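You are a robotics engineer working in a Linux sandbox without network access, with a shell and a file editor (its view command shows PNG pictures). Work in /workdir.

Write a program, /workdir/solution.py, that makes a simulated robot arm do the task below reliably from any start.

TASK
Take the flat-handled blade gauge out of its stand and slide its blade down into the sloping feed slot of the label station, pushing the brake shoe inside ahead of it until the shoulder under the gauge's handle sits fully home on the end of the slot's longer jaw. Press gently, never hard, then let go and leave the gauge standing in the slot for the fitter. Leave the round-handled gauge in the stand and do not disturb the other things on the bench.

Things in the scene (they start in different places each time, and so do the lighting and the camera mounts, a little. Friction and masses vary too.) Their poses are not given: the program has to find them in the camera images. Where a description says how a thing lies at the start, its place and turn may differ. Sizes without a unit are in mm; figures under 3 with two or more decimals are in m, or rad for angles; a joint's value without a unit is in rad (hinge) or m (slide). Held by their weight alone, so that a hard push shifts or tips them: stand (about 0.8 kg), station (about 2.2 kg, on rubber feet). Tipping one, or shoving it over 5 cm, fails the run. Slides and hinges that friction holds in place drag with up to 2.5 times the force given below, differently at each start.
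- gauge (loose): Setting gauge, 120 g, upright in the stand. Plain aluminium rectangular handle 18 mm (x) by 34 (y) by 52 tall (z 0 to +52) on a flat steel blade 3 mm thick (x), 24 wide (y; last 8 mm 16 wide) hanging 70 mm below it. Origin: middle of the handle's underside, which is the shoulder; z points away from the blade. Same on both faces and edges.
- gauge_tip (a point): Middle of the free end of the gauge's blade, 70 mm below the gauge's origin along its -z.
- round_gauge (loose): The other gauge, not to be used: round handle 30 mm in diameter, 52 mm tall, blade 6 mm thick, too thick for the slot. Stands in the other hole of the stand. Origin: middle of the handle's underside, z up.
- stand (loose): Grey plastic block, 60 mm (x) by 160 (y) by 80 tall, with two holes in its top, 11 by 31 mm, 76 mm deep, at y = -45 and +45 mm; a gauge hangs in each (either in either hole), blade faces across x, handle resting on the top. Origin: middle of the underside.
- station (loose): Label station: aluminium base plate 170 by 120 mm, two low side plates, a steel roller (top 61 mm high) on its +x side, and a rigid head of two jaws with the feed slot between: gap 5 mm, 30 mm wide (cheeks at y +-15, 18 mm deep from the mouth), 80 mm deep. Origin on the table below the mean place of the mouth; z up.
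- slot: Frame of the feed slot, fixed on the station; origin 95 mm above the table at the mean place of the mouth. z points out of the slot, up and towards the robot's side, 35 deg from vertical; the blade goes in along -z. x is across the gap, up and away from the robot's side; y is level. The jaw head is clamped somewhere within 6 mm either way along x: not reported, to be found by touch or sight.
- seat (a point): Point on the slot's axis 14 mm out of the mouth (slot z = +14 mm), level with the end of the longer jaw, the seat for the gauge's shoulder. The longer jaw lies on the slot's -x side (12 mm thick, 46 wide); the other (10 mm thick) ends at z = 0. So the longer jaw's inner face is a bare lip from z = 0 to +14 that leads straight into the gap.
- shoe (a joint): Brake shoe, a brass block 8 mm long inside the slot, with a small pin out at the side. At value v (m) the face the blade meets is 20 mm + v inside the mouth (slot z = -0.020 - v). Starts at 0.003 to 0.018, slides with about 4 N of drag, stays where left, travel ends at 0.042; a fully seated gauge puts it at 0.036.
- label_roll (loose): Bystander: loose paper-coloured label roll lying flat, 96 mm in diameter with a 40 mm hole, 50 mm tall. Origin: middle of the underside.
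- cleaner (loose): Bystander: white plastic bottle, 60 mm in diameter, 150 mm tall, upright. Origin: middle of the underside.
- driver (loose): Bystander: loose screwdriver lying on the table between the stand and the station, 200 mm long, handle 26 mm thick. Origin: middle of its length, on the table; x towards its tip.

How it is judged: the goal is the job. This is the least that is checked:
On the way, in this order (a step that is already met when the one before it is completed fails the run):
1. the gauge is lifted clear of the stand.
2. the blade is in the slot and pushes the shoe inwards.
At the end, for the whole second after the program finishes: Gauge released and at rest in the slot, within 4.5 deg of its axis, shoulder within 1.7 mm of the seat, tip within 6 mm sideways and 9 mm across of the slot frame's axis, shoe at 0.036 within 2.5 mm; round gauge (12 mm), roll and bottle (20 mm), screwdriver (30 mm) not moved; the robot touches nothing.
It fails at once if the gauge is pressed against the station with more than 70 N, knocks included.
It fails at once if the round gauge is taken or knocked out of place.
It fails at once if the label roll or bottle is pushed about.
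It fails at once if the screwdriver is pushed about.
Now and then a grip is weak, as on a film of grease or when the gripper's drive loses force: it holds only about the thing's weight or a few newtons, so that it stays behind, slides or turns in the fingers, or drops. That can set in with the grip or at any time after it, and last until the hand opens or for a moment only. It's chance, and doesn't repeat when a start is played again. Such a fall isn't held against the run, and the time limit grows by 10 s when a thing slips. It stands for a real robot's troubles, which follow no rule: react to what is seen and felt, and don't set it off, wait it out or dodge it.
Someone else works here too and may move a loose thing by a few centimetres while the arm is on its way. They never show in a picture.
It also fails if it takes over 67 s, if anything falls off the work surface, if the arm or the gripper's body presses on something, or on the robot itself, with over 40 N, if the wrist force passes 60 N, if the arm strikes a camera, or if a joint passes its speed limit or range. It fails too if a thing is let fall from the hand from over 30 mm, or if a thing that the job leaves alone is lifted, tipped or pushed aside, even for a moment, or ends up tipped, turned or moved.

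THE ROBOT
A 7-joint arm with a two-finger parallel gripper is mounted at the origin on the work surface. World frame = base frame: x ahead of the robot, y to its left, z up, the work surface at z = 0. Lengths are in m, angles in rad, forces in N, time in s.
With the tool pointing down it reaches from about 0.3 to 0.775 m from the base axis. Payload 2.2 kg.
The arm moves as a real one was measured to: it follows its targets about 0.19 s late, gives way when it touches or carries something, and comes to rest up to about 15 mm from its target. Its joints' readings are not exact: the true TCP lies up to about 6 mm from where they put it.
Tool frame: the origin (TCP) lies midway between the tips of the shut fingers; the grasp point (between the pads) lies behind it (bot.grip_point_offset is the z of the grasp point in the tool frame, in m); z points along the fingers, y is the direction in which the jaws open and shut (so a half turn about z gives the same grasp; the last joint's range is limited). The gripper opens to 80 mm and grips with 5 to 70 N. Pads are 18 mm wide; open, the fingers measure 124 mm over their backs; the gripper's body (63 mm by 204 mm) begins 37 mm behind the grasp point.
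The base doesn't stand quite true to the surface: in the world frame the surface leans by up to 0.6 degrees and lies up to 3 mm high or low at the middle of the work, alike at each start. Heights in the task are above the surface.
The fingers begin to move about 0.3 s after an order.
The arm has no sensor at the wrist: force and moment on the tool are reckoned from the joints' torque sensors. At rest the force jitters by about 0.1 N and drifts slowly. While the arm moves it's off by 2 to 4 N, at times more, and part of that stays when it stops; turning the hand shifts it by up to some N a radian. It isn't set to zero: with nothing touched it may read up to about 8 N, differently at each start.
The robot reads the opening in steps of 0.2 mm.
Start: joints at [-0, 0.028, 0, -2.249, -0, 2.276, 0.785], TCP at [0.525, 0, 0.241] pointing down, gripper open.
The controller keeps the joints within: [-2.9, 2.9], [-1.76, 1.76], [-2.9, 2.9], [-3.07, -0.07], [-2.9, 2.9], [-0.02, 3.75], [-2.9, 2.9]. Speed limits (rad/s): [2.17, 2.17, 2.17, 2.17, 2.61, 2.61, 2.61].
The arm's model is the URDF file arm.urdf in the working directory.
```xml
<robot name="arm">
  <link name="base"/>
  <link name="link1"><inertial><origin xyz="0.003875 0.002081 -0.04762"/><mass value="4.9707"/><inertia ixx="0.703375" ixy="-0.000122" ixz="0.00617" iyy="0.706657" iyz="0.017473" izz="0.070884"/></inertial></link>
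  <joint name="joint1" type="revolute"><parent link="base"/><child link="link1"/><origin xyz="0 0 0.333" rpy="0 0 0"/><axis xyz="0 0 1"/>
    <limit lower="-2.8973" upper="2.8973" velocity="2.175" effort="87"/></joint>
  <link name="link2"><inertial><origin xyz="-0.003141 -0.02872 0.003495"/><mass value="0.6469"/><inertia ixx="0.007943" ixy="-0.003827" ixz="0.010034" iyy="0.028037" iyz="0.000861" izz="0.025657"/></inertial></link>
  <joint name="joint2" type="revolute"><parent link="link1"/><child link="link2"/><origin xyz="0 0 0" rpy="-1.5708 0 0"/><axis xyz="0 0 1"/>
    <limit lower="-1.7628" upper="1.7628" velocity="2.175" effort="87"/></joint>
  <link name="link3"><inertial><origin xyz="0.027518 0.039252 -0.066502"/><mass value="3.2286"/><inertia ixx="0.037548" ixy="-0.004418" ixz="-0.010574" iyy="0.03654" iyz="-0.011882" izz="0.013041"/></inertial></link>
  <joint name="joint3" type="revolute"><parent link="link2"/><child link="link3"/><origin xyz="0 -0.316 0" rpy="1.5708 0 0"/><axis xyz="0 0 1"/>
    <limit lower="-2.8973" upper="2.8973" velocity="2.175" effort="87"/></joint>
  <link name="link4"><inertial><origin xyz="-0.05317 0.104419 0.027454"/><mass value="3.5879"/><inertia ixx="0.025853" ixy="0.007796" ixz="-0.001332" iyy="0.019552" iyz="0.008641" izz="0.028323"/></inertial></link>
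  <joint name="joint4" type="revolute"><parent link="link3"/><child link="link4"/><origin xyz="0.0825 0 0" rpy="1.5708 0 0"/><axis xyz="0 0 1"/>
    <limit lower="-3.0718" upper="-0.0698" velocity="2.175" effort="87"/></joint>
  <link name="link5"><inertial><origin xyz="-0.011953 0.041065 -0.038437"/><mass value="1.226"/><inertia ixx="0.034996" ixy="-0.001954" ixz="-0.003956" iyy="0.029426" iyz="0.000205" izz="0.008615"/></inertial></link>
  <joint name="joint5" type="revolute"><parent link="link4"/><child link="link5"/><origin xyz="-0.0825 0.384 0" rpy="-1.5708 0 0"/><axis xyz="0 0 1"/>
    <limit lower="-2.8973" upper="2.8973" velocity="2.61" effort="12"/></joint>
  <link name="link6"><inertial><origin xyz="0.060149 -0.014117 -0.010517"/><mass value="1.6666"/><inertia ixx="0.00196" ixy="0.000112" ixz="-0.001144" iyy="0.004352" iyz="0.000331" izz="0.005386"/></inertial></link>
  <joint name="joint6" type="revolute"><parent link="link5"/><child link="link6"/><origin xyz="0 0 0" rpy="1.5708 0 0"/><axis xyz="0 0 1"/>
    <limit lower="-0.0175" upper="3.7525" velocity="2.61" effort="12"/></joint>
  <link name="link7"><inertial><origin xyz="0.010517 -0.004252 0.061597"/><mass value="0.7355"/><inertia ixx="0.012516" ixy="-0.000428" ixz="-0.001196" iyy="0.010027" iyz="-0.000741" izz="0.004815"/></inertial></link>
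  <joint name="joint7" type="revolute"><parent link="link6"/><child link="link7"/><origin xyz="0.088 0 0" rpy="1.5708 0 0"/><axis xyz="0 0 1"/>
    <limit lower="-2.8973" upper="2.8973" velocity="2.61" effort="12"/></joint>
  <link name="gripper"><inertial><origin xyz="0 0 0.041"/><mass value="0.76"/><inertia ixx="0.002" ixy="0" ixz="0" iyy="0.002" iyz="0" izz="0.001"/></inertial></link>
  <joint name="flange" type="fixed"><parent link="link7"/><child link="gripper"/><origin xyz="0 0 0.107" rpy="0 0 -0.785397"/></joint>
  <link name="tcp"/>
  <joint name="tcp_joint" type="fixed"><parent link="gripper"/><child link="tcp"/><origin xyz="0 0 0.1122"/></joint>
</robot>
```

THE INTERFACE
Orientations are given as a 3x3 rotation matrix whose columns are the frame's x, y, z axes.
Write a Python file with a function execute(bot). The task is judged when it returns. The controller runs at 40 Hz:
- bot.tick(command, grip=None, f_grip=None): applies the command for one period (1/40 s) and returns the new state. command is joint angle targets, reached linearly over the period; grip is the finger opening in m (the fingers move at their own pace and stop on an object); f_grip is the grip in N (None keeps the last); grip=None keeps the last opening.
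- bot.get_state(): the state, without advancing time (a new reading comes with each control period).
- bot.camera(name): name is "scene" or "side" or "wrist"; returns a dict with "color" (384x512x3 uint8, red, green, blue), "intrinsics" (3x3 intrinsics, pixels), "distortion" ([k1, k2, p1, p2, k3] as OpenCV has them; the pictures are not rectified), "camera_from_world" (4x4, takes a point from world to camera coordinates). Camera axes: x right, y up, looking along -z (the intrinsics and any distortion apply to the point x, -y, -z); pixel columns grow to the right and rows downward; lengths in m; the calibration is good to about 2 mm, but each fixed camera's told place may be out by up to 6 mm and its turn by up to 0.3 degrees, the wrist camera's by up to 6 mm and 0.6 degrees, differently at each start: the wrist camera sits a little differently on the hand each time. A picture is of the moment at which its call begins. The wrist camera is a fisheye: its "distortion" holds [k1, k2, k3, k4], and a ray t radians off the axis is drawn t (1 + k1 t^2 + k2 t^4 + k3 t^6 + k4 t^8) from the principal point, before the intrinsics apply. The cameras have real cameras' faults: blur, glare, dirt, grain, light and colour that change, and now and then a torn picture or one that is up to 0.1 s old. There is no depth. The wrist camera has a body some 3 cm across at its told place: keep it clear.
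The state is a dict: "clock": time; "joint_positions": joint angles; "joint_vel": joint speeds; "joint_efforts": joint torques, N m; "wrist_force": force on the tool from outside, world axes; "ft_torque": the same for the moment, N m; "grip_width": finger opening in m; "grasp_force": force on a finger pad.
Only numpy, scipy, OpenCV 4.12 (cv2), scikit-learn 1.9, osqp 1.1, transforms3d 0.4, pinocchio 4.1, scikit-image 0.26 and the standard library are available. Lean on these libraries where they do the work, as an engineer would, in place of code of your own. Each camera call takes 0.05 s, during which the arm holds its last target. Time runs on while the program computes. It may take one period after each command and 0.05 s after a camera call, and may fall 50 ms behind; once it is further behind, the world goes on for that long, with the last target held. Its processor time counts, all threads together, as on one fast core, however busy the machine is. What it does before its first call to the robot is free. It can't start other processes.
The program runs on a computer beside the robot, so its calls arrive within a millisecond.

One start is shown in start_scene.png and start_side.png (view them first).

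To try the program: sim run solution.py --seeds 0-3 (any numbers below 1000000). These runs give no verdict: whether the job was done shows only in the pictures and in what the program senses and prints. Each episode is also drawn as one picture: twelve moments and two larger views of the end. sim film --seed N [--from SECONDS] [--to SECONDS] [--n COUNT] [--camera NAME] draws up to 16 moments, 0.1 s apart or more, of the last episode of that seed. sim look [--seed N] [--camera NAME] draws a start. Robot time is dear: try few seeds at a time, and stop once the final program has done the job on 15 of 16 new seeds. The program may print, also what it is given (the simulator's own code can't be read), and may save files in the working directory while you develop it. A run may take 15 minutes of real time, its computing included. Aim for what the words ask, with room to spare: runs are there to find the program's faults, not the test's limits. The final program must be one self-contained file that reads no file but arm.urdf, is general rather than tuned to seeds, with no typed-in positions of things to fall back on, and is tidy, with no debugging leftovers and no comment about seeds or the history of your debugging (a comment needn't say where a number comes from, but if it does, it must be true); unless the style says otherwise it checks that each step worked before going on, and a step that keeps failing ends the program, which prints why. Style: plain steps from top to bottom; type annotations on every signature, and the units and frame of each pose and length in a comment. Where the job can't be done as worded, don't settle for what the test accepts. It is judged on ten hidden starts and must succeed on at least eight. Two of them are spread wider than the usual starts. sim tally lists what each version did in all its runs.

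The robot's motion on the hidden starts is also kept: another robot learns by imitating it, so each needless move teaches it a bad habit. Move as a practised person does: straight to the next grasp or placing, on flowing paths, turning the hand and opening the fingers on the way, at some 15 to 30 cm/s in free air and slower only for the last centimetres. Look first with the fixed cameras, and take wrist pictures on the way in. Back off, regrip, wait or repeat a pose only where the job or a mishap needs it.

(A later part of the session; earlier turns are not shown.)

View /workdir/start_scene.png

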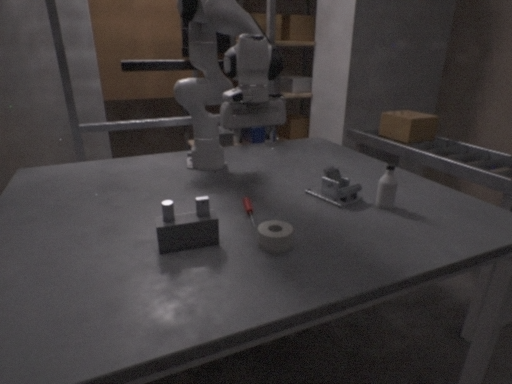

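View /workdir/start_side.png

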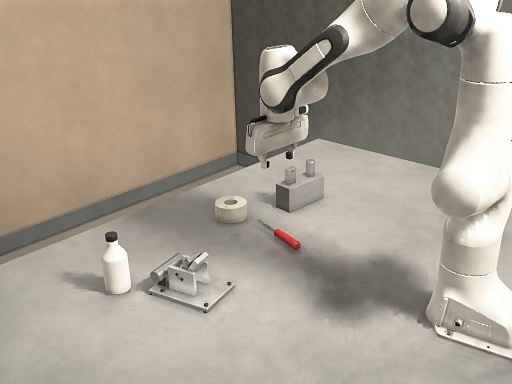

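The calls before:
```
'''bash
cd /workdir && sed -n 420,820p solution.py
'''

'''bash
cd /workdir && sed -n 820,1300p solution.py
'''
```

```text
DOWN = np.diag([1.0, -1.0, -1.0, 1.0])                                  # the tool pointing down, camera ahead


def coordinates(tool: Array) -> Array:
    """A tool pose as x, y, z (m, world) and yaw, pitch, roll (rad) from DOWN, the yaw in the last joint's range."""
    roll, pitch, yaw = pin.rpy.matrixToRpy((tool @ DOWN)[:3, :3])
    return np.r_[tool[:3, 3], (yaw + 135 * DEG) % (2 * np.pi) - 135 * DEG, pitch, roll]


class Arm:
    """Leads the tool along straight legs with rounded corners, making up for the arm's lag and friction."""

    def __init__(self, bot: Any) -> None:
        self.bot = bot
        self.model = pin.buildModelFromUrdf("arm.urdf")
        self.data = self.model.createData()
        self.tcp, self.flange = self.model.getFrameId("tcp"), self.model.getFrameId("gripper")
        self.state = bot.get_state()
        self.time = self.state["clock"]              # s, up to which the path is planned
        self.planned = deque([np.array(self.state["joint_positions"])] * (DEAD_PERIODS + 1), DEAD_PERIODS + 1)
        self.goal = self.lead = coordinates(self.tool)  # the leg's end, and the point on the unsmoothed path
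        self.lead_joints = self.planned[-1]          # rad, at that point
        self.speed = 0.1                             # m / s, of the leg
        self.trail = deque([self.lead] * len(SMOOTHING), len(SMOOTHING))
        self.integral = np.zeros(7)                  # N m
        self.push_axis = np.zeros(3)                 # world; the drag felt along it is made up for
        self.opening, self.grip_force = 0.08, 60.0   # m, N
        self.forces = deque([np.array(self.state["wrist_force"])], 3)
        self.force_zero = self.forces[0]             # N, world axes

    def tool_at(self, joints: Array) -> Array:
        """The tool's pose for some joint angles."""
        pin.framesForwardKinematics(self.model, self.data, joints)
        return self.data.oMf[self.tcp].homogeneous

    def jacobian(self, joints: Array, frame_id: int) -> Array:
        """A frame's Jacobian in world axes."""
        return pin.computeFrameJacobian(self.model, self.data, joints, frame_id, pin.LOCAL_WORLD_ALIGNED)

    @property
    def tool(self) -> Array:
        """The tool's pose by the latest joint readings."""
        return self.tool_at(np.array(self.state["joint_positions"]))

    @property
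    def force(self) -> Array:
        """The force on the tool (N, world axes), lightly smoothed."""
        return np.mean(self.forces, axis=0) - self.force_zero

    @property
    def lag(self) -> Array:
        """How far (m, world axes) the tool is from where the path should have it by now."""
        return (self.tool - self.tool_at(self.planned[0]))[:3, 3]

    def zero_force(self) -> None:
        """Take the present reading as no force."""
        self.force_zero = np.mean(self.forces, axis=0)

    def joints_towards(self, tool: Array, joints: Array, speed: float = MAX_JOINT_SPEED) -> tuple[Array, float]:
        """The joints one period nearer to a tool pose, and the share of the way that their speed (rad/s) allowed.

        A joint near its limit leaves the work to the others.
        """
        start = joints
        for _ in range(2):
            now, jacobian = self.tool_at(joints), self.jacobian(joints, self.tcp)
            error = np.r_[tool[:3, 3] - now[:3, 3], pin.log3(tool[:3, :3] @ now[:3, :3].T)]
            free = jacobian.T @ np.linalg.solve(jacobian @ jacobian.T + 1e-4 * np.eye(6), error)
            room = np.where(free > 0, UPPER - joints, joints - LOWER)
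            weighted = jacobian.T * (JOINT_SHARES * np.clip(room / 0.15, 0.001, 1))[:, None]
            joints = joints + weighted @ np.linalg.solve(jacobian @ weighted + 1e-4 * np.eye(6), error)
        share = 1 / max(1.0, np.abs(joints - start).max() / (speed * DT))
        return (start + share * (joints - start)).clip(LOWER, UPPER), share

    def can_follow(self, tools: Sequence[Array]) -> bool:
        """Whether the joints keep up with straight legs through some tool poses."""
        joints, start = self.planned[-1], self.lead
        for tool in tools:
            end = coordinates(tool)
            for point in np.linspace(start, end, 60 + int(np.linalg.norm(end - start) / (TURN_SPEED * DT))):
                joints, _ = self.joints_towards(pose(*point) @ DOWN, joints)
            if np.abs(self.tool_at(joints) - tool).max() > 0.002:
                return False
            start = end
        return True

    def head_for(self, tool: Array, speed: float) -> None:
        """Make a tool pose the end of the present leg, at speed (m/s)."""
        self.goal, self.speed = coordinates(tool), speed

    @property
    def arrived(self) -> bool:
        """Whether the unsmoothed path has reached the leg's end; the tool follows about 0.3 s later."""
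        return bool(np.allclose(self.lead, self.goal, atol=1e-4))

    def plan_period(self) -> tuple[Array, Array, Array]:
        """Plan one more period; gives its joint speeds, their rates of change, and the joints' present error."""
        gap = self.goal - self.lead
        periods = max(np.linalg.norm(gap[:3]) / self.speed, np.linalg.norm(gap[3:]) / TURN_SPEED) / DT
        stride = gap / max(periods, 1.0)
        ahead = pose(*self.lead + stride) @ DOWN
        self.lead_joints, share = self.joints_towards(ahead, self.lead_joints, EASY_JOINT_SPEED)
        self.lead = self.lead + max(share, 0.2) * stride
        self.trail.append(self.lead)
        joints, _ = self.joints_towards(pose(*SMOOTHING @ np.array(self.trail)) @ DOWN, self.planned[-1])
        speeds = (joints - self.planned[-1]) / DT
        accelerations = (speeds - (self.planned[-1] - self.planned[-2]) / DT) / DT
        error = self.planned[0] - self.state["joint_positions"]
        self.planned.append(joints)
        self.time += DT
        return speeds, accelerations, error

    def step(self, ahead: int = 0) -> None:
        """Command one period; ahead (periods) leads the target, for one that a camera call is about to hold."""
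        self.time = max(self.time, self.state["clock"] - 3 * DT)
        while self.time < self.state["clock"] - DT / 2:
            self.plan_period()  # this one went by during a camera call
        speeds, accelerations, error = self.plan_period()
        joints = self.planned[-1]
        flange = self.jacobian(joints, self.flange)
        stiffness = JOINT_STIFFNESS + flange.T @ FLANGE_STIFFNESS @ flange
        damping = JOINT_DAMPING + flange.T @ FLANGE_DAMPING @ flange
        drag = np.clip(0.75 * self.force @ self.push_axis, 0, 10) * self.push_axis
        self.integral = (self.integral + 18 * DT * damping @ error.clip(-0.01, 0.01)).clip(-MAX_INTEGRAL, MAX_INTEGRAL)
        torque = (pin.crba(self.model, self.data, joints) @ accelerations.clip(-6, 6) + damping @ speeds
                  + JOINT_FRICTION * np.tanh(speeds / 0.012) - self.jacobian(joints, self.tcp)[:3].T @ drag
                  + 3 * damping @ error.clip(-0.03, 0.03) + self.integral)
        target = joints + ahead * DT * speeds + np.linalg.solve(stiffness, torque)
        self.state = self.bot.tick(target.clip(LOWER - 0.04, UPPER + 0.04), self.opening, self.grip_force)
        self.forces.append(np.array(self.state["wrist_force"]))

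    def wait(self, seconds: float) -> None:
        """Let the path run out and time pass."""
        for _ in range(round(seconds / DT)):
            self.step()

    def brake(self) -> None:
        """End the leg early, coming to rest smoothly."""
        self.goal = self.lead

    def halt(self) -> None:
        """Drop the rest of the path and stay where the tool is; for slow moves near contact."""
        self.planned.extend([np.array(self.state["joint_positions"])] * len(self.planned))
        self.goal = self.lead = coordinates(self.tool)
        self.lead_joints = self.planned[-1]
        self.trail.extend([self.lead] * len(self.trail))

    def picture(self, name: str) -> dict[str, Any]:
        """A camera's picture."""
        picture = self.bot.camera(name)
        self.state = self.bot.get_state()
        return picture


# ---------------------------------------------------------------- the job

GRASP_Z = 0.028          # m, gauge frame: where the pads hold the handle
LEAN = 18 * DEG          # of the hand on the gauge: it keeps the wrist well off its singularity at the slot
LOW_LEANS = np.array([43, 50]) * DEG       # on a lying gauge: the camera will still see the blade's tip
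STEEP_LEANS = np.array([90, 75, 105, 120]) * DEG  # on a lying gauge, only to move it
OPEN, NARROW = 0.056, 0.044  # m, finger opening around the handle: upright, and among things on the bench
TRAVEL = 0.25            # m / s, in free air
CARRY_HEIGHT = 0.15      # m, world: the gauge's tip clears the round gauge and the station
PRESS = 17.0             # N along the slot: well over the shoe's drag
HOME_Z = SEAT_Z - BLADE  # m, slot frame: the tip of a seated gauge
GUIDED = 0.008           # m inside the mouth: from here on the slot holds the gauge by itself
TRIES = 8
TIME_LIMIT = 64.0        # s
NEAR_SPREAD = (4, 4, 3, 0.7, 0.7, 2, 1)  # of a standing thing from one wrist picture to the next; see fit()
UP = np.array([0.0, 0.0, 1.0])
WORLD = np.eye(4)

Goal = Callable[[], Array]  # gives a tool pose from what is known at the moment
Watch = Callable[[], None]  # takes a picture and updates what is known


class StepFailed(Exception):
    """The job cannot go on; the message says why."""


class Mishap(Exception):
    """Something went wrong that another try may put right."""


class Blocked(Mishap):
    """The hand or the gauge has met something, or is not where it should be by now."""


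class Slipped(Mishap):
    """The grip on the gauge is no longer to be trusted."""


class Lost(Mishap):
    """The gauge is neither in the fingers nor where it was taken to be."""


class StationUnseen(Mishap):
    """The wrist camera does not show the station where it was taken to be."""


class Knowledge:
    """What the cameras have shown of the things on the bench."""

    def __init__(self, arm: Arm, grip_point: float) -> None:
        self.arm = arm
        self.pads = pose(z=grip_point)        # the grasp point in the tool frame
        self.told_mount = self.mount = WORLD  # tool frame to wrist camera frame: as told, and as seen
        self.stand = self.station = Fit(WORLD)
        self.bystanders: dict[Shape, Array] = {}  # the poses of those that have been looked for
        self.head_evidence = np.zeros(len(HEAD_SHIFTS))
        self.felt_shift = 0.0                 # m along the slot's x: how far from its seen place the lip was felt
        self.side_evidence = 0.0              # above 0: the flat gauge belongs in the stand's +y hole
        self.place = "stand"                  # the gauge's: "stand", "slot", "bench", or "air" once lifted
        self.gauge = WORLD                    # its pose while it rests
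        self.held: Array | None = None        # its pose in the tool frame while it is gripped
        self.slips = 0                        # pictures since the grip in which it had moved in the fingers
        self.picture_time = self.gauge_seen = self.station_seen = -np.inf  # s, of the last wrist picture of each

    @property
    def side(self) -> int:
        """The side of the stand that the flat gauge belongs in."""
        return 1 if self.side_evidence > 0 else -1

    @property
    def hole(self) -> Array:
        """The gauge's pose when it hangs in the middle of its hole."""
        return self.stand.frame @ pose(0, self.side * HOLE_Y, STAND_TOP)

    @property
    def slot(self) -> Array:
        """The slot's pose, with the jaw head where it is found to be."""
        return self.station.frame @ SLOT @ pose(self.station.head_shift + self.felt_shift)

    @property
    def fixtures(self) -> list[tuple[Shape, Array]]:
        """The stand and the station, with their poses."""
        return [(STANDS_EMPTIED[self.side], self.stand.frame), (STATION_FAR, self.slot @ inv(SLOT))]

    def tip_in(self, frame: Array) -> Array:
        """The gauge's tip (m) in a frame."""
        gauge = self.gauge if self.held is None else self.arm.tool @ self.held
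        return apply(inv(frame) @ gauge, -BLADE * UP)

    def blade_in_slot(self, depth: float) -> bool:
        """Whether the tip is between the jaws, at least depth (m) inside the mouth."""
        x, y, z = self.tip_in(self.slot)
        return abs(x) < 5 * MM and abs(y) < 7 * MM and z < -depth

    def fixed_views(self) -> list[View]:
        """Views from the fixed cameras, each the mean of two pictures against the grain."""
        views = []
        for name in ("scene", "side"):
            pictures = [self.arm.picture(name) for _ in range(2)]
            mean = dict(pictures[0], color=np.mean([p["color"] for p in pictures], axis=0))
            views.append(View(mean, mean["camera_from_world"]))
        return views

    def wrist_view(self) -> tuple[View, Array]:
        """A view from the wrist camera, and the tool's pose at that moment."""
        self.arm.step(ahead=1)
        self.picture_time = self.arm.state["clock"]
        picture = self.arm.picture("wrist")
        tool = inv(picture["camera_from_world"]) @ self.told_mount
        view = View(picture, self.mount @ inv(tool))
        return view.behind([(hand_shape(2 * round(self.arm.state["grip_width"] / (2 * MM))), tool)]), tool

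    def find_mount(self) -> bool:
        """Correct the wrist camera's told place by where it sees the fingers; tells whether it saw them."""
        picture, tool = self.arm.picture("wrist"), self.arm.tool
        camera = picture["camera_from_world"]
        fingers = find_fingers(View(picture, camera), tool, self.arm.state["grip_width"])
        self.told_mount, self.mount = camera @ tool, camera @ fingers.frame
        return fingers.score > CLEARLY_SEEN

    def find_stand(self, views: Sequence[View]) -> bool:
        """Find the stand and the flat gauge in the fixed cameras' views; tells whether they showed."""
        stands = [{side: fit_from_afar(STANDS_FAR[side], views, frame) for side in (-1, 1)}
                  for frame in search_bench(STANDS_FAR[1], views)[:3]]
        stand = max(stands, key=lambda fits: fits[1].score + fits[-1].score)
        self.side_evidence = stand[1].score - stand[-1].score
        self.stand = stand[self.side]
        self.gauge = self.hole
        return self.stand.score > SEEN

    def find_station(self, views: Sequence[View]) -> bool:
        """Find the station in the fixed cameras' views; tells whether it showed."""
        stations = [fit_from_afar(STATION_FAR, views, frame) for frame in search_bench(STATION_FAR, views)]
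        self.station = max(stations, key=lambda f: f.score * (distance(f.frame, self.stand.frame) > 0.1))
        return self.station.score > 0.17

    def find_bystander(self, shape: Shape, views: Sequence[View], yaws: Sequence[float] = (0.0,)) -> None:
        """Find a bystander in the fixed cameras' views, at about one of the yaws (rad)."""
        frames = search(shape, views, [pose(0.55, yaw=yaw) for yaw in yaws], grid((0.3, 0.55, 0), 0.01), 1, 4)
        self.bystanders[shape] = max((fit_from_afar(shape, views, f) for f in frames), key=lambda f: f.score).frame

    def see_stand(self, view: View, shapes: dict[int, Shape]) -> None:
        """Update the stand's pose and the side that the flat gauge belongs in."""
        if view.shows(STANDS_FAR[self.side], self.stand.frame):
            stand = track(shapes[self.side], STANDS_FAR[self.side], view, self.stand, NEAR_SPREAD)
            if stand.score > SEEN:
                swapped = fit(shapes[-self.side], view, stand, NEAR_SPREAD, (3,))
                if abs(stand.score - swapped.score) > 0.04:
                    self.side_evidence += self.side * (stand.score - swapped.score)
                self.stand = stand

    def see_station(self, view: View) -> None:
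        """Update the station's pose, starting the jaw head where all pictures so far agree best."""
        if view.shows(STATION_FAR, self.station.frame):
            station = track(STATION_NEAR, STATION_FAR, view, self.station, NEAR_SPREAD)
            if station.score > SEEN:
                self.head_evidence = self.head_evidence + head_shift_scores(view, station.frame)
                head_shift = HEAD_SHIFTS[np.argmax(self.head_evidence)]
                if abs(head_shift - station.head_shift) > MM:
                    station = fit(STATION_NEAR, view, Fit(station.frame, 0.0, head_shift), NEAR_SPREAD, (4,))
                self.station, self.station_seen = station, self.picture_time

    def see_surroundings(self, view: View) -> None:
        """Update everything that the hand must keep clear of when it goes down to the bench."""
        self.see_station(view)
        self.see_stand(view, STANDS_EMPTIED)
        views = self.fixed_views()
        self.find_bystander(ROLL, views)
        self.find_bystander(DRIVER, views, np.arange(-64, 65, 8) * DEG)
        driver = track(DRIVER, DRIVER, view, Fit(self.bystanders[DRIVER]), NEAR_SPREAD)
        if driver.score > SEEN:
            self.bystanders[DRIVER] = driver.frame

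    def see_held_gauge(self, view: View, tool: Array) -> None:
        """Update the gauge's pose in the fingers, where it can slide and swing between the pads."""
        last, pads = tool @ self.held, tool @ self.pads
        view = view.behind([(shape, frame) for shape, frame in self.fixtures if distance(frame, last) < 0.18])
        best = fit(GAUGE, view, Fit(last), (1, 0.4, 1, 0.3, 1, 0.3, 0), (6, 3))
        doubtful = best.score < CLEARLY_SEEN
        swings, skews = (range(-33, 34, 3), (-3, 0, 3)) if doubtful else ((-3, 0, 3), (0,))  # deg
        frames = [pads @ pose(pitch=swing * DEG) @ inv(pads) @ last @ pose(roll=skew * DEG)
                  for swing in swings for skew in skews]
        frame = search(GAUGE_FAR, [view], frames, grid((0.004, 0, 0.024), 0.002) @ last[:3, :3].T, 2, 1)[0]
        if doubtful or distance(frame, best.frame) > 2 * MM or angle(frame, best.frame) > 2 * DEG:
            moved = fit(GAUGE, view, Fit(frame), (2, 1, 2, 2, 2, 2, 0), (8, 3))
            best = moved if moved.score > best.score + 0.08 else best
        if best.score > SEEN:
            self.slips += distance(best.frame, last) > 2.5 * MM or angle(best.frame, last) > 2.5 * DEG
            self.held, self.gauge_seen = inv(tool) @ best.frame, self.picture_time

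    def fit_resting_gauge(self, view: View, place: str) -> Fit:
        """The gauge's fit if it rests at a place; on the bench, near where it was last seen."""
        if place == "stand":
            self.see_stand(view, STANDS_NEAR)
            return fit(GAUGE, view.behind(self.fixtures[:1]), Fit(self.hole), (2, 2, 0.5, 0.3, 0.3, 2, 0))
        if place == "slot":
            self.see_station(view)
            frames = [self.slot @ pose(-MM, 0, SEAT_Z + out, pitch=-2 * MM / (BLADE - out) * (out > 0))
                      for out in np.arange(-0.002, 0.05, 0.002)]  # short of the seat it sags by the gap's play
            moves, spread = grid((0, 0.003, 0), 0.001) @ self.slot[:3, :3].T, (0.4, 1, 1.5, 1, 0.5, 0.5, 0)
        else:
            frames = [pose(*self.gauge[:3, 3], turn * DEG) @ pose(*-self.gauge[:3, 3]) @ self.gauge
                      for turn in (-6, 0, 6)]
            moves, spread = grid((0.04, 0.04, 0), 0.004), (3, 3, 3, 3, 3, 3, 0)
        view = view.behind(self.fixtures)
        return fit(GAUGE, view, Fit(search(GAUGE_FAR, [view], frames, moves, 2, 1)[0]), spread, (6, 3))

    def fit_fallen_gauge(self, view: View, spot: Array) -> Fit:
        """The best fit of the gauge lying or propped up, its +x face upwards, around a spot (m, world)."""
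        things = self.fixtures + list(self.bystanders.items())
        view, best = view.behind(things), Fit(WORLD)
        for slope in np.array([0, -10, 14, 30]) * DEG:
            frames = [pose(spot[0], spot[1], max(0.009 - 0.05 * slope, BLADE * slope), heading * DEG, slope - 90 * DEG)
                      for heading in range(0, 360, 8)]
            for frame in search(GAUGE_FAR, [view], frames, grid((0.16, 0.2, 0), 0.005), 2, 8):
                found = fit(GAUGE, view, Fit(frame), (4, 4, 4, 5, 5, 5, 0), (8, 5, 3))
                handle = apply(found.frame, 0.026 * UP[None])
                on_a_thing = any(shape.touches(apply(inv(place), handle), 0.02) for shape, place in things)
                best = found if found.score > best.score and not on_a_thing else best
            if best.score > CLEARLY_SEEN + 0.1:  # stricter than elsewhere: anything on the bench may mimic it
                return best
        return Fit(WORLD)

    def watch_resting_gauge(self) -> None:
        """Take a picture on the way to the gauge."""
        found = self.fit_resting_gauge(self.wrist_view()[0], self.place)
        if found.score > SEEN:
            self.gauge, self.gauge_seen = found.frame, self.picture_time
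        elif self.place == "stand":
            self.gauge = self.hole

    def watch_held_gauge(self) -> View:
        """Take a picture of the gauge in the fingers; gives the view of what lies beyond it."""
        view, tool = self.wrist_view()
        self.see_held_gauge(view, tool)
        self.arm.step()
        return view.behind([(GAUGE, tool @ self.held)])

    def watch_gauge_and_station(self) -> None:
        """Take a picture on the way to the slot."""
        self.see_station(self.watch_held_gauge())

    def watch_gauge_and_stand(self) -> None:
        """Take a picture on the way back to the stand."""
        self.see_stand(self.watch_held_gauge(), STANDS_EMPTIED)
```

```text

class Job:
    """The steps of the job, and what puts it right after a mishap."""

    def __init__(self, bot: Any) -> None:
        self.arm = Arm(bot)
        self.known = Knowledge(self.arm, bot.grip_point_offset)
        self.grip_trusted = True  # False while a gauge that has slipped is being put down
        self.missed_slot = False  # once the blade has, the lip is found by touch
        self.firm_time = 0.0      # s, when the pads last squeezed as ordered

    # ------------------------------------------------------------ moving

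    def check(self, force_limit: float) -> None:
        """Raise if time is up, the grip is lost or failing, or the force passes force_limit (N)."""
        arm, known = self.arm, self.known
        if arm.state["clock"] > TIME_LIMIT:
            raise StepFailed("time is up")
        if np.linalg.norm(arm.force) > force_limit:
            arm.halt()
            raise Blocked("the way is blocked")
        if known.held is None:
            return
        if arm.state["grip_width"] < HANDLE_WIDTH - 0.006:
            raise Lost("the gauge left the fingers")
        if arm.state["grasp_force"] > arm.grip_force / 2:
            self.firm_time = arm.state["clock"]
        x, y, z = (inv(known.held) @ known.pads)[:3, 3]
        on_handle = 0.018 < z < 0.046 and np.hypot(x, y) < 0.012
        # Over the stand a fresh grip costs little; further on, a slip that soon ends is only allowed for.
        most_slips, longest_weak = (1, 0.0) if known.place == "stand" else (2, 0.5)
        steady = known.slips <= most_slips and arm.state["clock"] - self.firm_time <= longest_weak
        if self.grip_trusted and not (on_handle and steady):
            if known.place != "air":
                arm.halt()
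            raise Slipped("the gauge is slipping in the fingers")

    def move(self, goal: Goal, speed: float, watch: Watch | None = None, force_limit: float = 16.0,
             on_line: Array | None = None) -> None:
        """Lead the tool to a goal at speed (m/s), taking pictures on the way.

        on_line is the direction (world) of a close approach, which ends if the goal jumps off that line.
        """
        arm = self.arm
        arm.head_for(goal(), speed)
        while not arm.arrived:
            if watch and arm.state["clock"] > self.known.picture_time + 0.26:
                watch()
                jump = goal()[:3, 3] - arm.goal[:3]
                if on_line is not None and np.linalg.norm(np.cross(jump, on_line)) > 7 * MM:
                    arm.halt()
                    raise Mishap("the aim has shifted")
                arm.head_for(goal(), speed)
            arm.step()
            self.check(force_limit)

    def shift(self, offset: Array, speed: float, watch: Watch | None = None, force_limit: float = 16.0) -> None:
        """Lead the tool on by an offset (m, world)."""
        goal = pose(*offset) @ pose(*self.arm.lead) @ DOWN
        self.move(lambda: goal, speed, watch, force_limit)

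    def line_up(self, end: Goal, out: Array, hover: float, gate: float, speed: float, watch: Watch) -> None:
        """Bring the tool onto the line that leaves end along out (world), and down it to the last clear height.

        It joins the line hover (m) short of end, and goes on at speed (m/s) until it is gate (m) short.
        """
        arm = self.arm

        def off_line(point: Array) -> float:
            """The distance (m) of a point from the line."""
            return float(np.linalg.norm(np.cross(point - end()[:3, 3], out)))

        height = (arm.lead[:3] - end()[:3, 3]) @ out
        if off_line(arm.lead[:3]) > 0.07 or height > hover or angle(arm.tool, end()) > 25 * DEG:
            self.move(lambda: pose(*hover * out) @ end(), TRAVEL, watch)
        elif height < gate:
            if off_line(arm.lead[:3]) < 5 * MM:
                return
            self.shift((gate - height) * out, 0.1, force_limit=30)
        for _ in range(round(2 / DT)):
            self.move(lambda: pose(*gate * out) @ end(), speed, watch)
            if off_line(arm.tool[:3, 3]) < 8 * MM and angle(arm.tool, end()) < 4 * DEG:
                return
            arm.step()
        raise Blocked("the arm does not get in line")

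    def set_fingers(self, opening: float) -> None:
        """Order an opening (m) and wait until the fingers grip, or stand well clear of the handle."""
        arm = self.arm
        arm.opening = opening
        for _ in range(round(1.2 / DT)):
            arm.step()
            if arm.state["grip_width"] > NARROW - MM if opening else arm.state["grasp_force"] > arm.grip_force / 2:
                return

    def let_go(self, place: str) -> None:
        """Open the fingers and leave the gauge at a place."""
        known = self.known
        known.place, known.gauge, known.held = place, self.arm.tool @ known.held, None
        self.set_fingers(NARROW if place == "bench" else OPEN)

    def tip_to(self, x: float, z: float) -> Goal:
        """The goal that lays the blade along the slot with its tip at x, z (m, slot frame)."""
        return lambda: self.known.slot @ pose(x, 0, z + BLADE) @ inv(self.known.held)

    # ------------------------------------------------------------ choosing a grasp

    def grasp(self, lean: float, height: float = GRASP_Z, x: float = 0.0) -> Array:
        """The tool in the gauge frame: pads on the handle's edges at x and height (m), hand leaning to +x."""
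        return pose(x, 0, height, pitch=lean) @ DOWN @ inv(self.known.pads)

    def has_room(self, shape: Shape, frame: Array, margin: float) -> bool:
        """Whether a shape at a pose keeps out of the bench, and margin (m) away from the things on it."""
        points = apply(frame, shape.points)
        things = self.known.fixtures + list(self.known.bystanders.items())
        return points[:, 2].min() > -4 * MM and not any(thing.touches(apply(inv(place), points), margin)
                                                        for thing, place in things)

    def upright_grasp(self) -> Array:
        """The tool in the gauge frame, for taking the gauge from the stand or the slot."""
        known = self.known
        if known.place == "slot":
            return self.grasp(np.arcsin(np.clip(-known.gauge[:3, 0] @ self.arm.tool[:3, 2], 0, 0.7)))  # as it leans
        x, y, _ = apply(inv(known.gauge), known.bystanders[BOTTLE][:3, 3])
        if -0.06 < x < 0.085 and abs(y) < 0.14:
            return self.grasp(0.0, 0.041)  # the gripper's body stays above the bottle
        return self.grasp(np.interp(np.linalg.norm(known.gauge[:2, 3]), (0.66, 0.77), (LEAN, 0)))  # leaning costs reach

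    def lying_grasp(self, gauge: Array, leans: Sequence[float]) -> Array | None:
        """The tool in the frame of a lying gauge, at the first of the leans (rad) that has room and is in reach."""
        for lean, height in product(leans, (GRASP_Z, 0.039)):
            grasp = self.grasp(lean, height, 0.004)
            tool = gauge @ grasp
            if self.has_room(HAND_BULK, tool, 0.0) and self.arm.can_follow([pose(z=0.17) @ tool, tool]):
                return grasp
        return None

    # ------------------------------------------------------------ the steps

    def survey(self) -> None:
        """Before moving: find the wrist camera's true mount, the stand, the station and the bottle."""
        known = self.known
        for _ in range(3):
            views = known.fixed_views()
            if known.find_stand(views) and known.find_station(views) and known.find_mount():
                known.find_bystander(BOTTLE, views)
                return
        raise StepFailed("the cameras do not show the stand, the station and the fingers clearly")

    def take_gauge(self) -> None:
        """Grip the gauge, wherever it rests, in a way that serves for the slot."""
        known = self.known
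        if known.place != "bench":
            self.grip(self.upright_grasp())
            return
        grasp = self.lying_grasp(known.gauge, LOW_LEANS)
        self.grip(self.move_fallen_gauge() if grasp is None else grasp)

    def grip(self, grasp: Array) -> None:
        """Come down over the handle to a grasp (the tool in the gauge frame) and close the fingers."""
        arm, known, watch = self.arm, self.known, self.known.watch_resting_gauge
        if known.place == "bench":
            arm.opening, out, hover = NARROW, UP, 0.17
        else:
            arm.opening, out, hover = OPEN, known.gauge[:3, 2], 0.075
        self.line_up(lambda: known.gauge @ grasp, out, hover, 0.042, 0.1, watch)
        if known.picture_time - known.gauge_seen > 0.7:
            raise Lost("the gauge is not to be seen where it should rest")
        arm.zero_force()
        self.move(lambda: known.gauge @ grasp, 0.08, watch, force_limit=10, on_line=out)
        self.set_fingers(0.0)
        if abs(arm.state["grip_width"] - HANDLE_WIDTH) > 2 * MM:
            raise Lost("the fingers did not close on the flat handle")
        if arm.state["grasp_force"] < arm.grip_force / 2:
            self.set_fingers(NARROW)
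            raise Mishap("the grip is weak")
        known.held = inv(grasp)  # the pads have centred and squared the handle
        known.held[[0, 2], 3] = (inv(arm.tool) @ known.gauge)[[0, 2], 3]
        known.slips, self.grip_trusted, self.firm_time = 0, True, arm.state["clock"]

    def lift_gauge(self) -> None:
        """Draw the gauge straight up to carrying height; from the bench higher, as its blade will swing down."""
        known = self.known
        height = CARRY_HEIGHT + 0.05 * (known.place == "bench")
        self.shift((height - known.tip_in(WORLD)[2]) * UP, 0.2, known.watch_held_gauge)
        known.place = "air"

    def enter_slot(self) -> None:
        """Pass the end of the longer jaw with room to spare, lay the tip on its lip and slide into the gap."""
        known, watch = self.known, self.known.watch_gauge_and_station
        self.line_up(self.tip_to(0.0025, 0), known.slot[:3, 2], 0.055, 0.023, 0.055, watch)
        if known.picture_time - known.station_seen > 0.4:
            raise StationUnseen("the wrist camera does not show the station")
        if known.picture_time - known.gauge_seen > 0.7:
            raise Slipped("the wrist camera does not show the gauge in the fingers")
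        self.arm.zero_force()
        if self.missed_slot:
            self.feel_for_lip()
        else:
            self.move(self.tip_to(0.0025, 0.012), 0.03, watch, force_limit=9, on_line=known.slot[:3, 2])
            self.move(self.tip_to(-0.002, 0.004), 0.024, watch, force_limit=9, on_line=known.slot[:3, 2])
        self.move(self.tip_to(-0.001, -0.02), 0.03, watch, force_limit=9, on_line=known.slot[:3, 2])
        if not known.blade_in_slot(0.0):
            raise Blocked("the blade is not in the slot")
        known.place = "slot"

    def push_home(self) -> None:
        """Push the shoe ahead of the blade until the shoulder bears on the seat, and ease off."""
        arm, known = self.arm, self.known
        arm.push_axis, unloaded = known.slot[:3, 2], arm.integral
        try:
            self.move(self.tip_to(0, HOME_Z + 0.005), 0.03, known.watch_held_gauge, force_limit=24)
            arm.head_for(self.tip_to(0, HOME_Z - 0.015)(), 0.015)
            depths = deque([np.inf], 6)  # m, slot z of the tip over the last periods
            while arm.force @ arm.push_axis < PRESS or depths[0] - depths[-1] > 0.3 * MM:
                arm.step()
                self.check(force_limit=30)
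                depths.append(known.tip_in(known.slot)[2])
                if depths[-1] < HOME_Z - 0.004 or arm.arrived:
                    raise Slipped("the hand goes on without meeting the seat")
        finally:
            arm.halt()
            arm.push_axis, arm.integral = np.zeros(3), unloaded
        known.watch_gauge_and_station()
        if not known.blade_in_slot(-HOME_Z - 0.003):
            raise (Slipped if known.slips else Blocked)("the gauge stopped short of the seat")

    def leave_gauge(self) -> None:
        """Let go, draw back along the slot, and see that the gauge has stayed home."""
        known = self.known
        self.let_go("slot")
        self.shift(0.07 * known.slot[:3, 2], 0.15)
        self.arm.wait(0.5)
        for _ in range(3):
            known.watch_resting_gauge()
            if known.gauge_seen == known.picture_time and known.blade_in_slot(-HOME_Z - 0.003):
                return
        if known.gauge_seen != known.picture_time:
            raise Lost("the gauge is not to be seen in the slot")
        raise Mishap("the gauge has not stayed home")

    # ------------------------------------------------------------ after a mishap

    def feel_for_lip(self) -> None:
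        """Find the longer jaw's lip by touch, sweeping the tip across from over the shorter jaw."""
        arm, known = self.arm, self.known
        self.move(self.tip_to(0.009, 0.02), 0.04)
        self.move(self.tip_to(0.009, 0.007), 0.03, force_limit=9)
        arm.head_for(self.tip_to(-0.02, 0.007)(), 0.012)
        arm.wait(0.4)
        arm.zero_force()
        while arm.force @ known.slot[:3, 0] < 3.5 and arm.lag @ known.slot[:3, 0] < 3 * MM:
            arm.step()
            self.check(force_limit=9)
            if arm.arrived:
                raise Blocked("the blade does not meet the lip")
        arm.halt()
        known.felt_shift += known.tip_in(known.slot)[0] + MM

    def back_out(self) -> None:
        """Draw the held gauge's tip out of the station's way, if it is there."""
        x, y, z = self.known.tip_in(self.known.slot)
        if np.hypot(x, y) < 0.05 and z < 0.028:
            self.shift((0.028 - z) * self.known.slot[:3, 2], 0.08, force_limit=35)
            self.known.place = "air"

    def put_back(self) -> None:
        """Hang a gauge that is badly held in its hole again, to grip it afresh."""
        known, watch = self.known, self.known.watch_gauge_and_stand

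        def raised(height: float) -> Goal:
            """The goal that holds the gauge upright, height (m) above where it hangs in the hole."""
            return lambda: known.hole @ pose(z=height) @ inv(known.held)

        if not self.arm.can_follow([raised(BLADE)(), raised(0)()]):
            raise StepFailed("the gauge slips in the fingers and cannot be put down")
        self.back_out()
        if np.hypot(*known.tip_in(known.hole)[:2]) > 0.03:
            self.shift(max(0.0, CARRY_HEIGHT - known.tip_in(WORLD)[2]) * UP, 0.15, watch)
            self.move(raised(CARRY_HEIGHT - STAND_TOP + BLADE), 0.2, watch)
        self.line_up(raised(0), known.hole[:3, 2], BLADE + 0.03, BLADE + 0.012, 0.06, watch)
        self.arm.zero_force()
        with suppress(Blocked):
            self.move(raised(0.03), 0.05, watch, force_limit=9)
            self.move(raised(0.003), 0.06, watch, force_limit=9)
        if known.tip_in(known.hole)[2] > -0.025:
            self.shift(0.02 * UP, 0.08)
            raise Slipped("the blade missed the stand's hole")
        self.let_go("stand")

    def find_gauge(self) -> None:
        """Open the fingers and find where the gauge has come to rest, from higher up if need be."""
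        arm, known = self.arm, self.known
        spot = known.tip_in(WORLD) if known.held is not None else known.gauge[:3, 3]
        places = [place for place, frame in (("stand", known.hole), ("slot", known.slot))
                  if np.linalg.norm(spot[:2] - frame[:2, 3]) < 0.06]
        known.held = None
        self.set_fingers(OPEN)
        for height, back in ((None, 0.0), (0.26, 0.07), (0.34, 0.12)):  # m: of the tool, and behind the spot
            if height:
                self.shift(max(0.0, 0.2 - arm.lead[2]) * UP, 0.15)
                self.move(lambda: pose(max(spot[0] - back, 0.35), spot[1], height) @ DOWN, TRAVEL)
                arm.wait(0.5)
            view, _ = known.wrist_view()
            fits = {place: known.fit_resting_gauge(view, place) for place in places}
            if height:
                known.see_surroundings(view)
                fits["bench"] = known.fit_fallen_gauge(view, spot - (0.04, 0, 0))
            place = max(fits, key=lambda name: fits[name].score, default=None)
            if place and fits[place].score > CLEARLY_SEEN:
                known.place, known.gauge, known.gauge_seen = place, fits[place].frame, known.picture_time
                return
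        raise StepFailed("the gauge is nowhere to be seen")

    def move_fallen_gauge(self) -> Array:
        """Lay a gauge that the hand can take only from above on the nearest spot with room for a low grasp.

        Gives that grasp: the tool in the gauge frame.
        """
        known = self.known
        steep = self.lying_grasp(known.gauge, STEEP_LEANS)
        if steep is None:
            raise StepFailed("the gauge has fallen where the hand cannot take it")
        spots = [pose(*known.gauge[:2, 3] + move[:2], 0.009, heading * DEG, -90 * DEG)
                 for move in sorted(grid((0.24, 0.24, 0), 0.03).reshape(-1, 3), key=np.linalg.norm)
                 for heading in (0, -45, 45)]
        for spot in spots:
            if (0.46 < np.linalg.norm(spot[:2, 3]) < 0.7 and self.has_room(GAUGE_FAR, spot, 0.025)
                    and self.has_room(HAND_BULK, spot @ steep, 0.01)
                    and (low := self.lying_grasp(spot, LOW_LEANS[:1])) is not None):
                break
        else:
            raise StepFailed("there is no room on the bench to grip the fallen gauge afresh")
        self.grip(steep)
        self.grip_trusted = False
        self.shift(0.16 * UP, 0.2)
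        self.move(lambda: pose(z=0.16) @ spot @ inv(known.held), TRAVEL)
        self.move(lambda: pose(z=0.03) @ spot @ inv(known.held), 0.2)
        self.arm.zero_force()
        with suppress(Blocked):
            self.move(lambda: pose(z=-0.006) @ spot @ inv(known.held), 0.04, force_limit=6)
        self.let_go("bench")
        self.shift(0.15 * UP, 0.2)
        return low

    def recover(self, mishap: Mishap) -> None:
        """Get back to where the steps can be taken up again."""
        arm, known = self.arm, self.known
        if isinstance(mishap, Lost):
            self.find_gauge()
        elif isinstance(mishap, Slipped) or not self.grip_trusted and known.held is not None:
            self.grip_trusted = False
            if known.blade_in_slot(GUIDED):
                arm.halt()
                self.let_go("slot")
                known.watch_resting_gauge()
            else:
                self.put_back()
        elif isinstance(mishap, StationUnseen):
            self.shift(0.08 * UP, 0.15)
            arm.wait(0.5)
            if not known.find_station(known.fixed_views()):
                raise StationUnseen("no camera shows the station")
        elif isinstance(mishap, Blocked):
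            if known.held is None:
                self.shift(0.04 * UP, 0.1, force_limit=35)
            else:
                self.missed_slot = self.missed_slot or np.linalg.norm(known.tip_in(known.slot)) < 0.025
                self.back_out()


def execute(bot: Any) -> None:
    """Do the job; after a mishap, take the steps up again from where the gauge then is."""
    cv2.setNumThreads(1)
    job = Job(bot)
    known, mishap = job.known, None
    try:
        job.survey()
        for _ in range(TRIES):
            try:
                if mishap:
                    job.recover(mishap)
                if known.held is None:
                    job.take_gauge()
                if known.place in ("stand", "bench"):
                    job.lift_gauge()
                if known.place == "air":
                    job.enter_slot()
                job.push_home()
                job.leave_gauge()
                print("The gauge stands seated in the slot.")
                return
            except Mishap as caught:
                job.arm.brake()
                print(f"Mishap: {caught}.")
                mishap = caught
        raise StepFailed(f"{TRIES} tries failed, the last because {mishap}")
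    except StepFailed as failure:
        job.arm.brake()
        job.arm.wait(0.6)
        print(f"Stopped: {failure}.")
```

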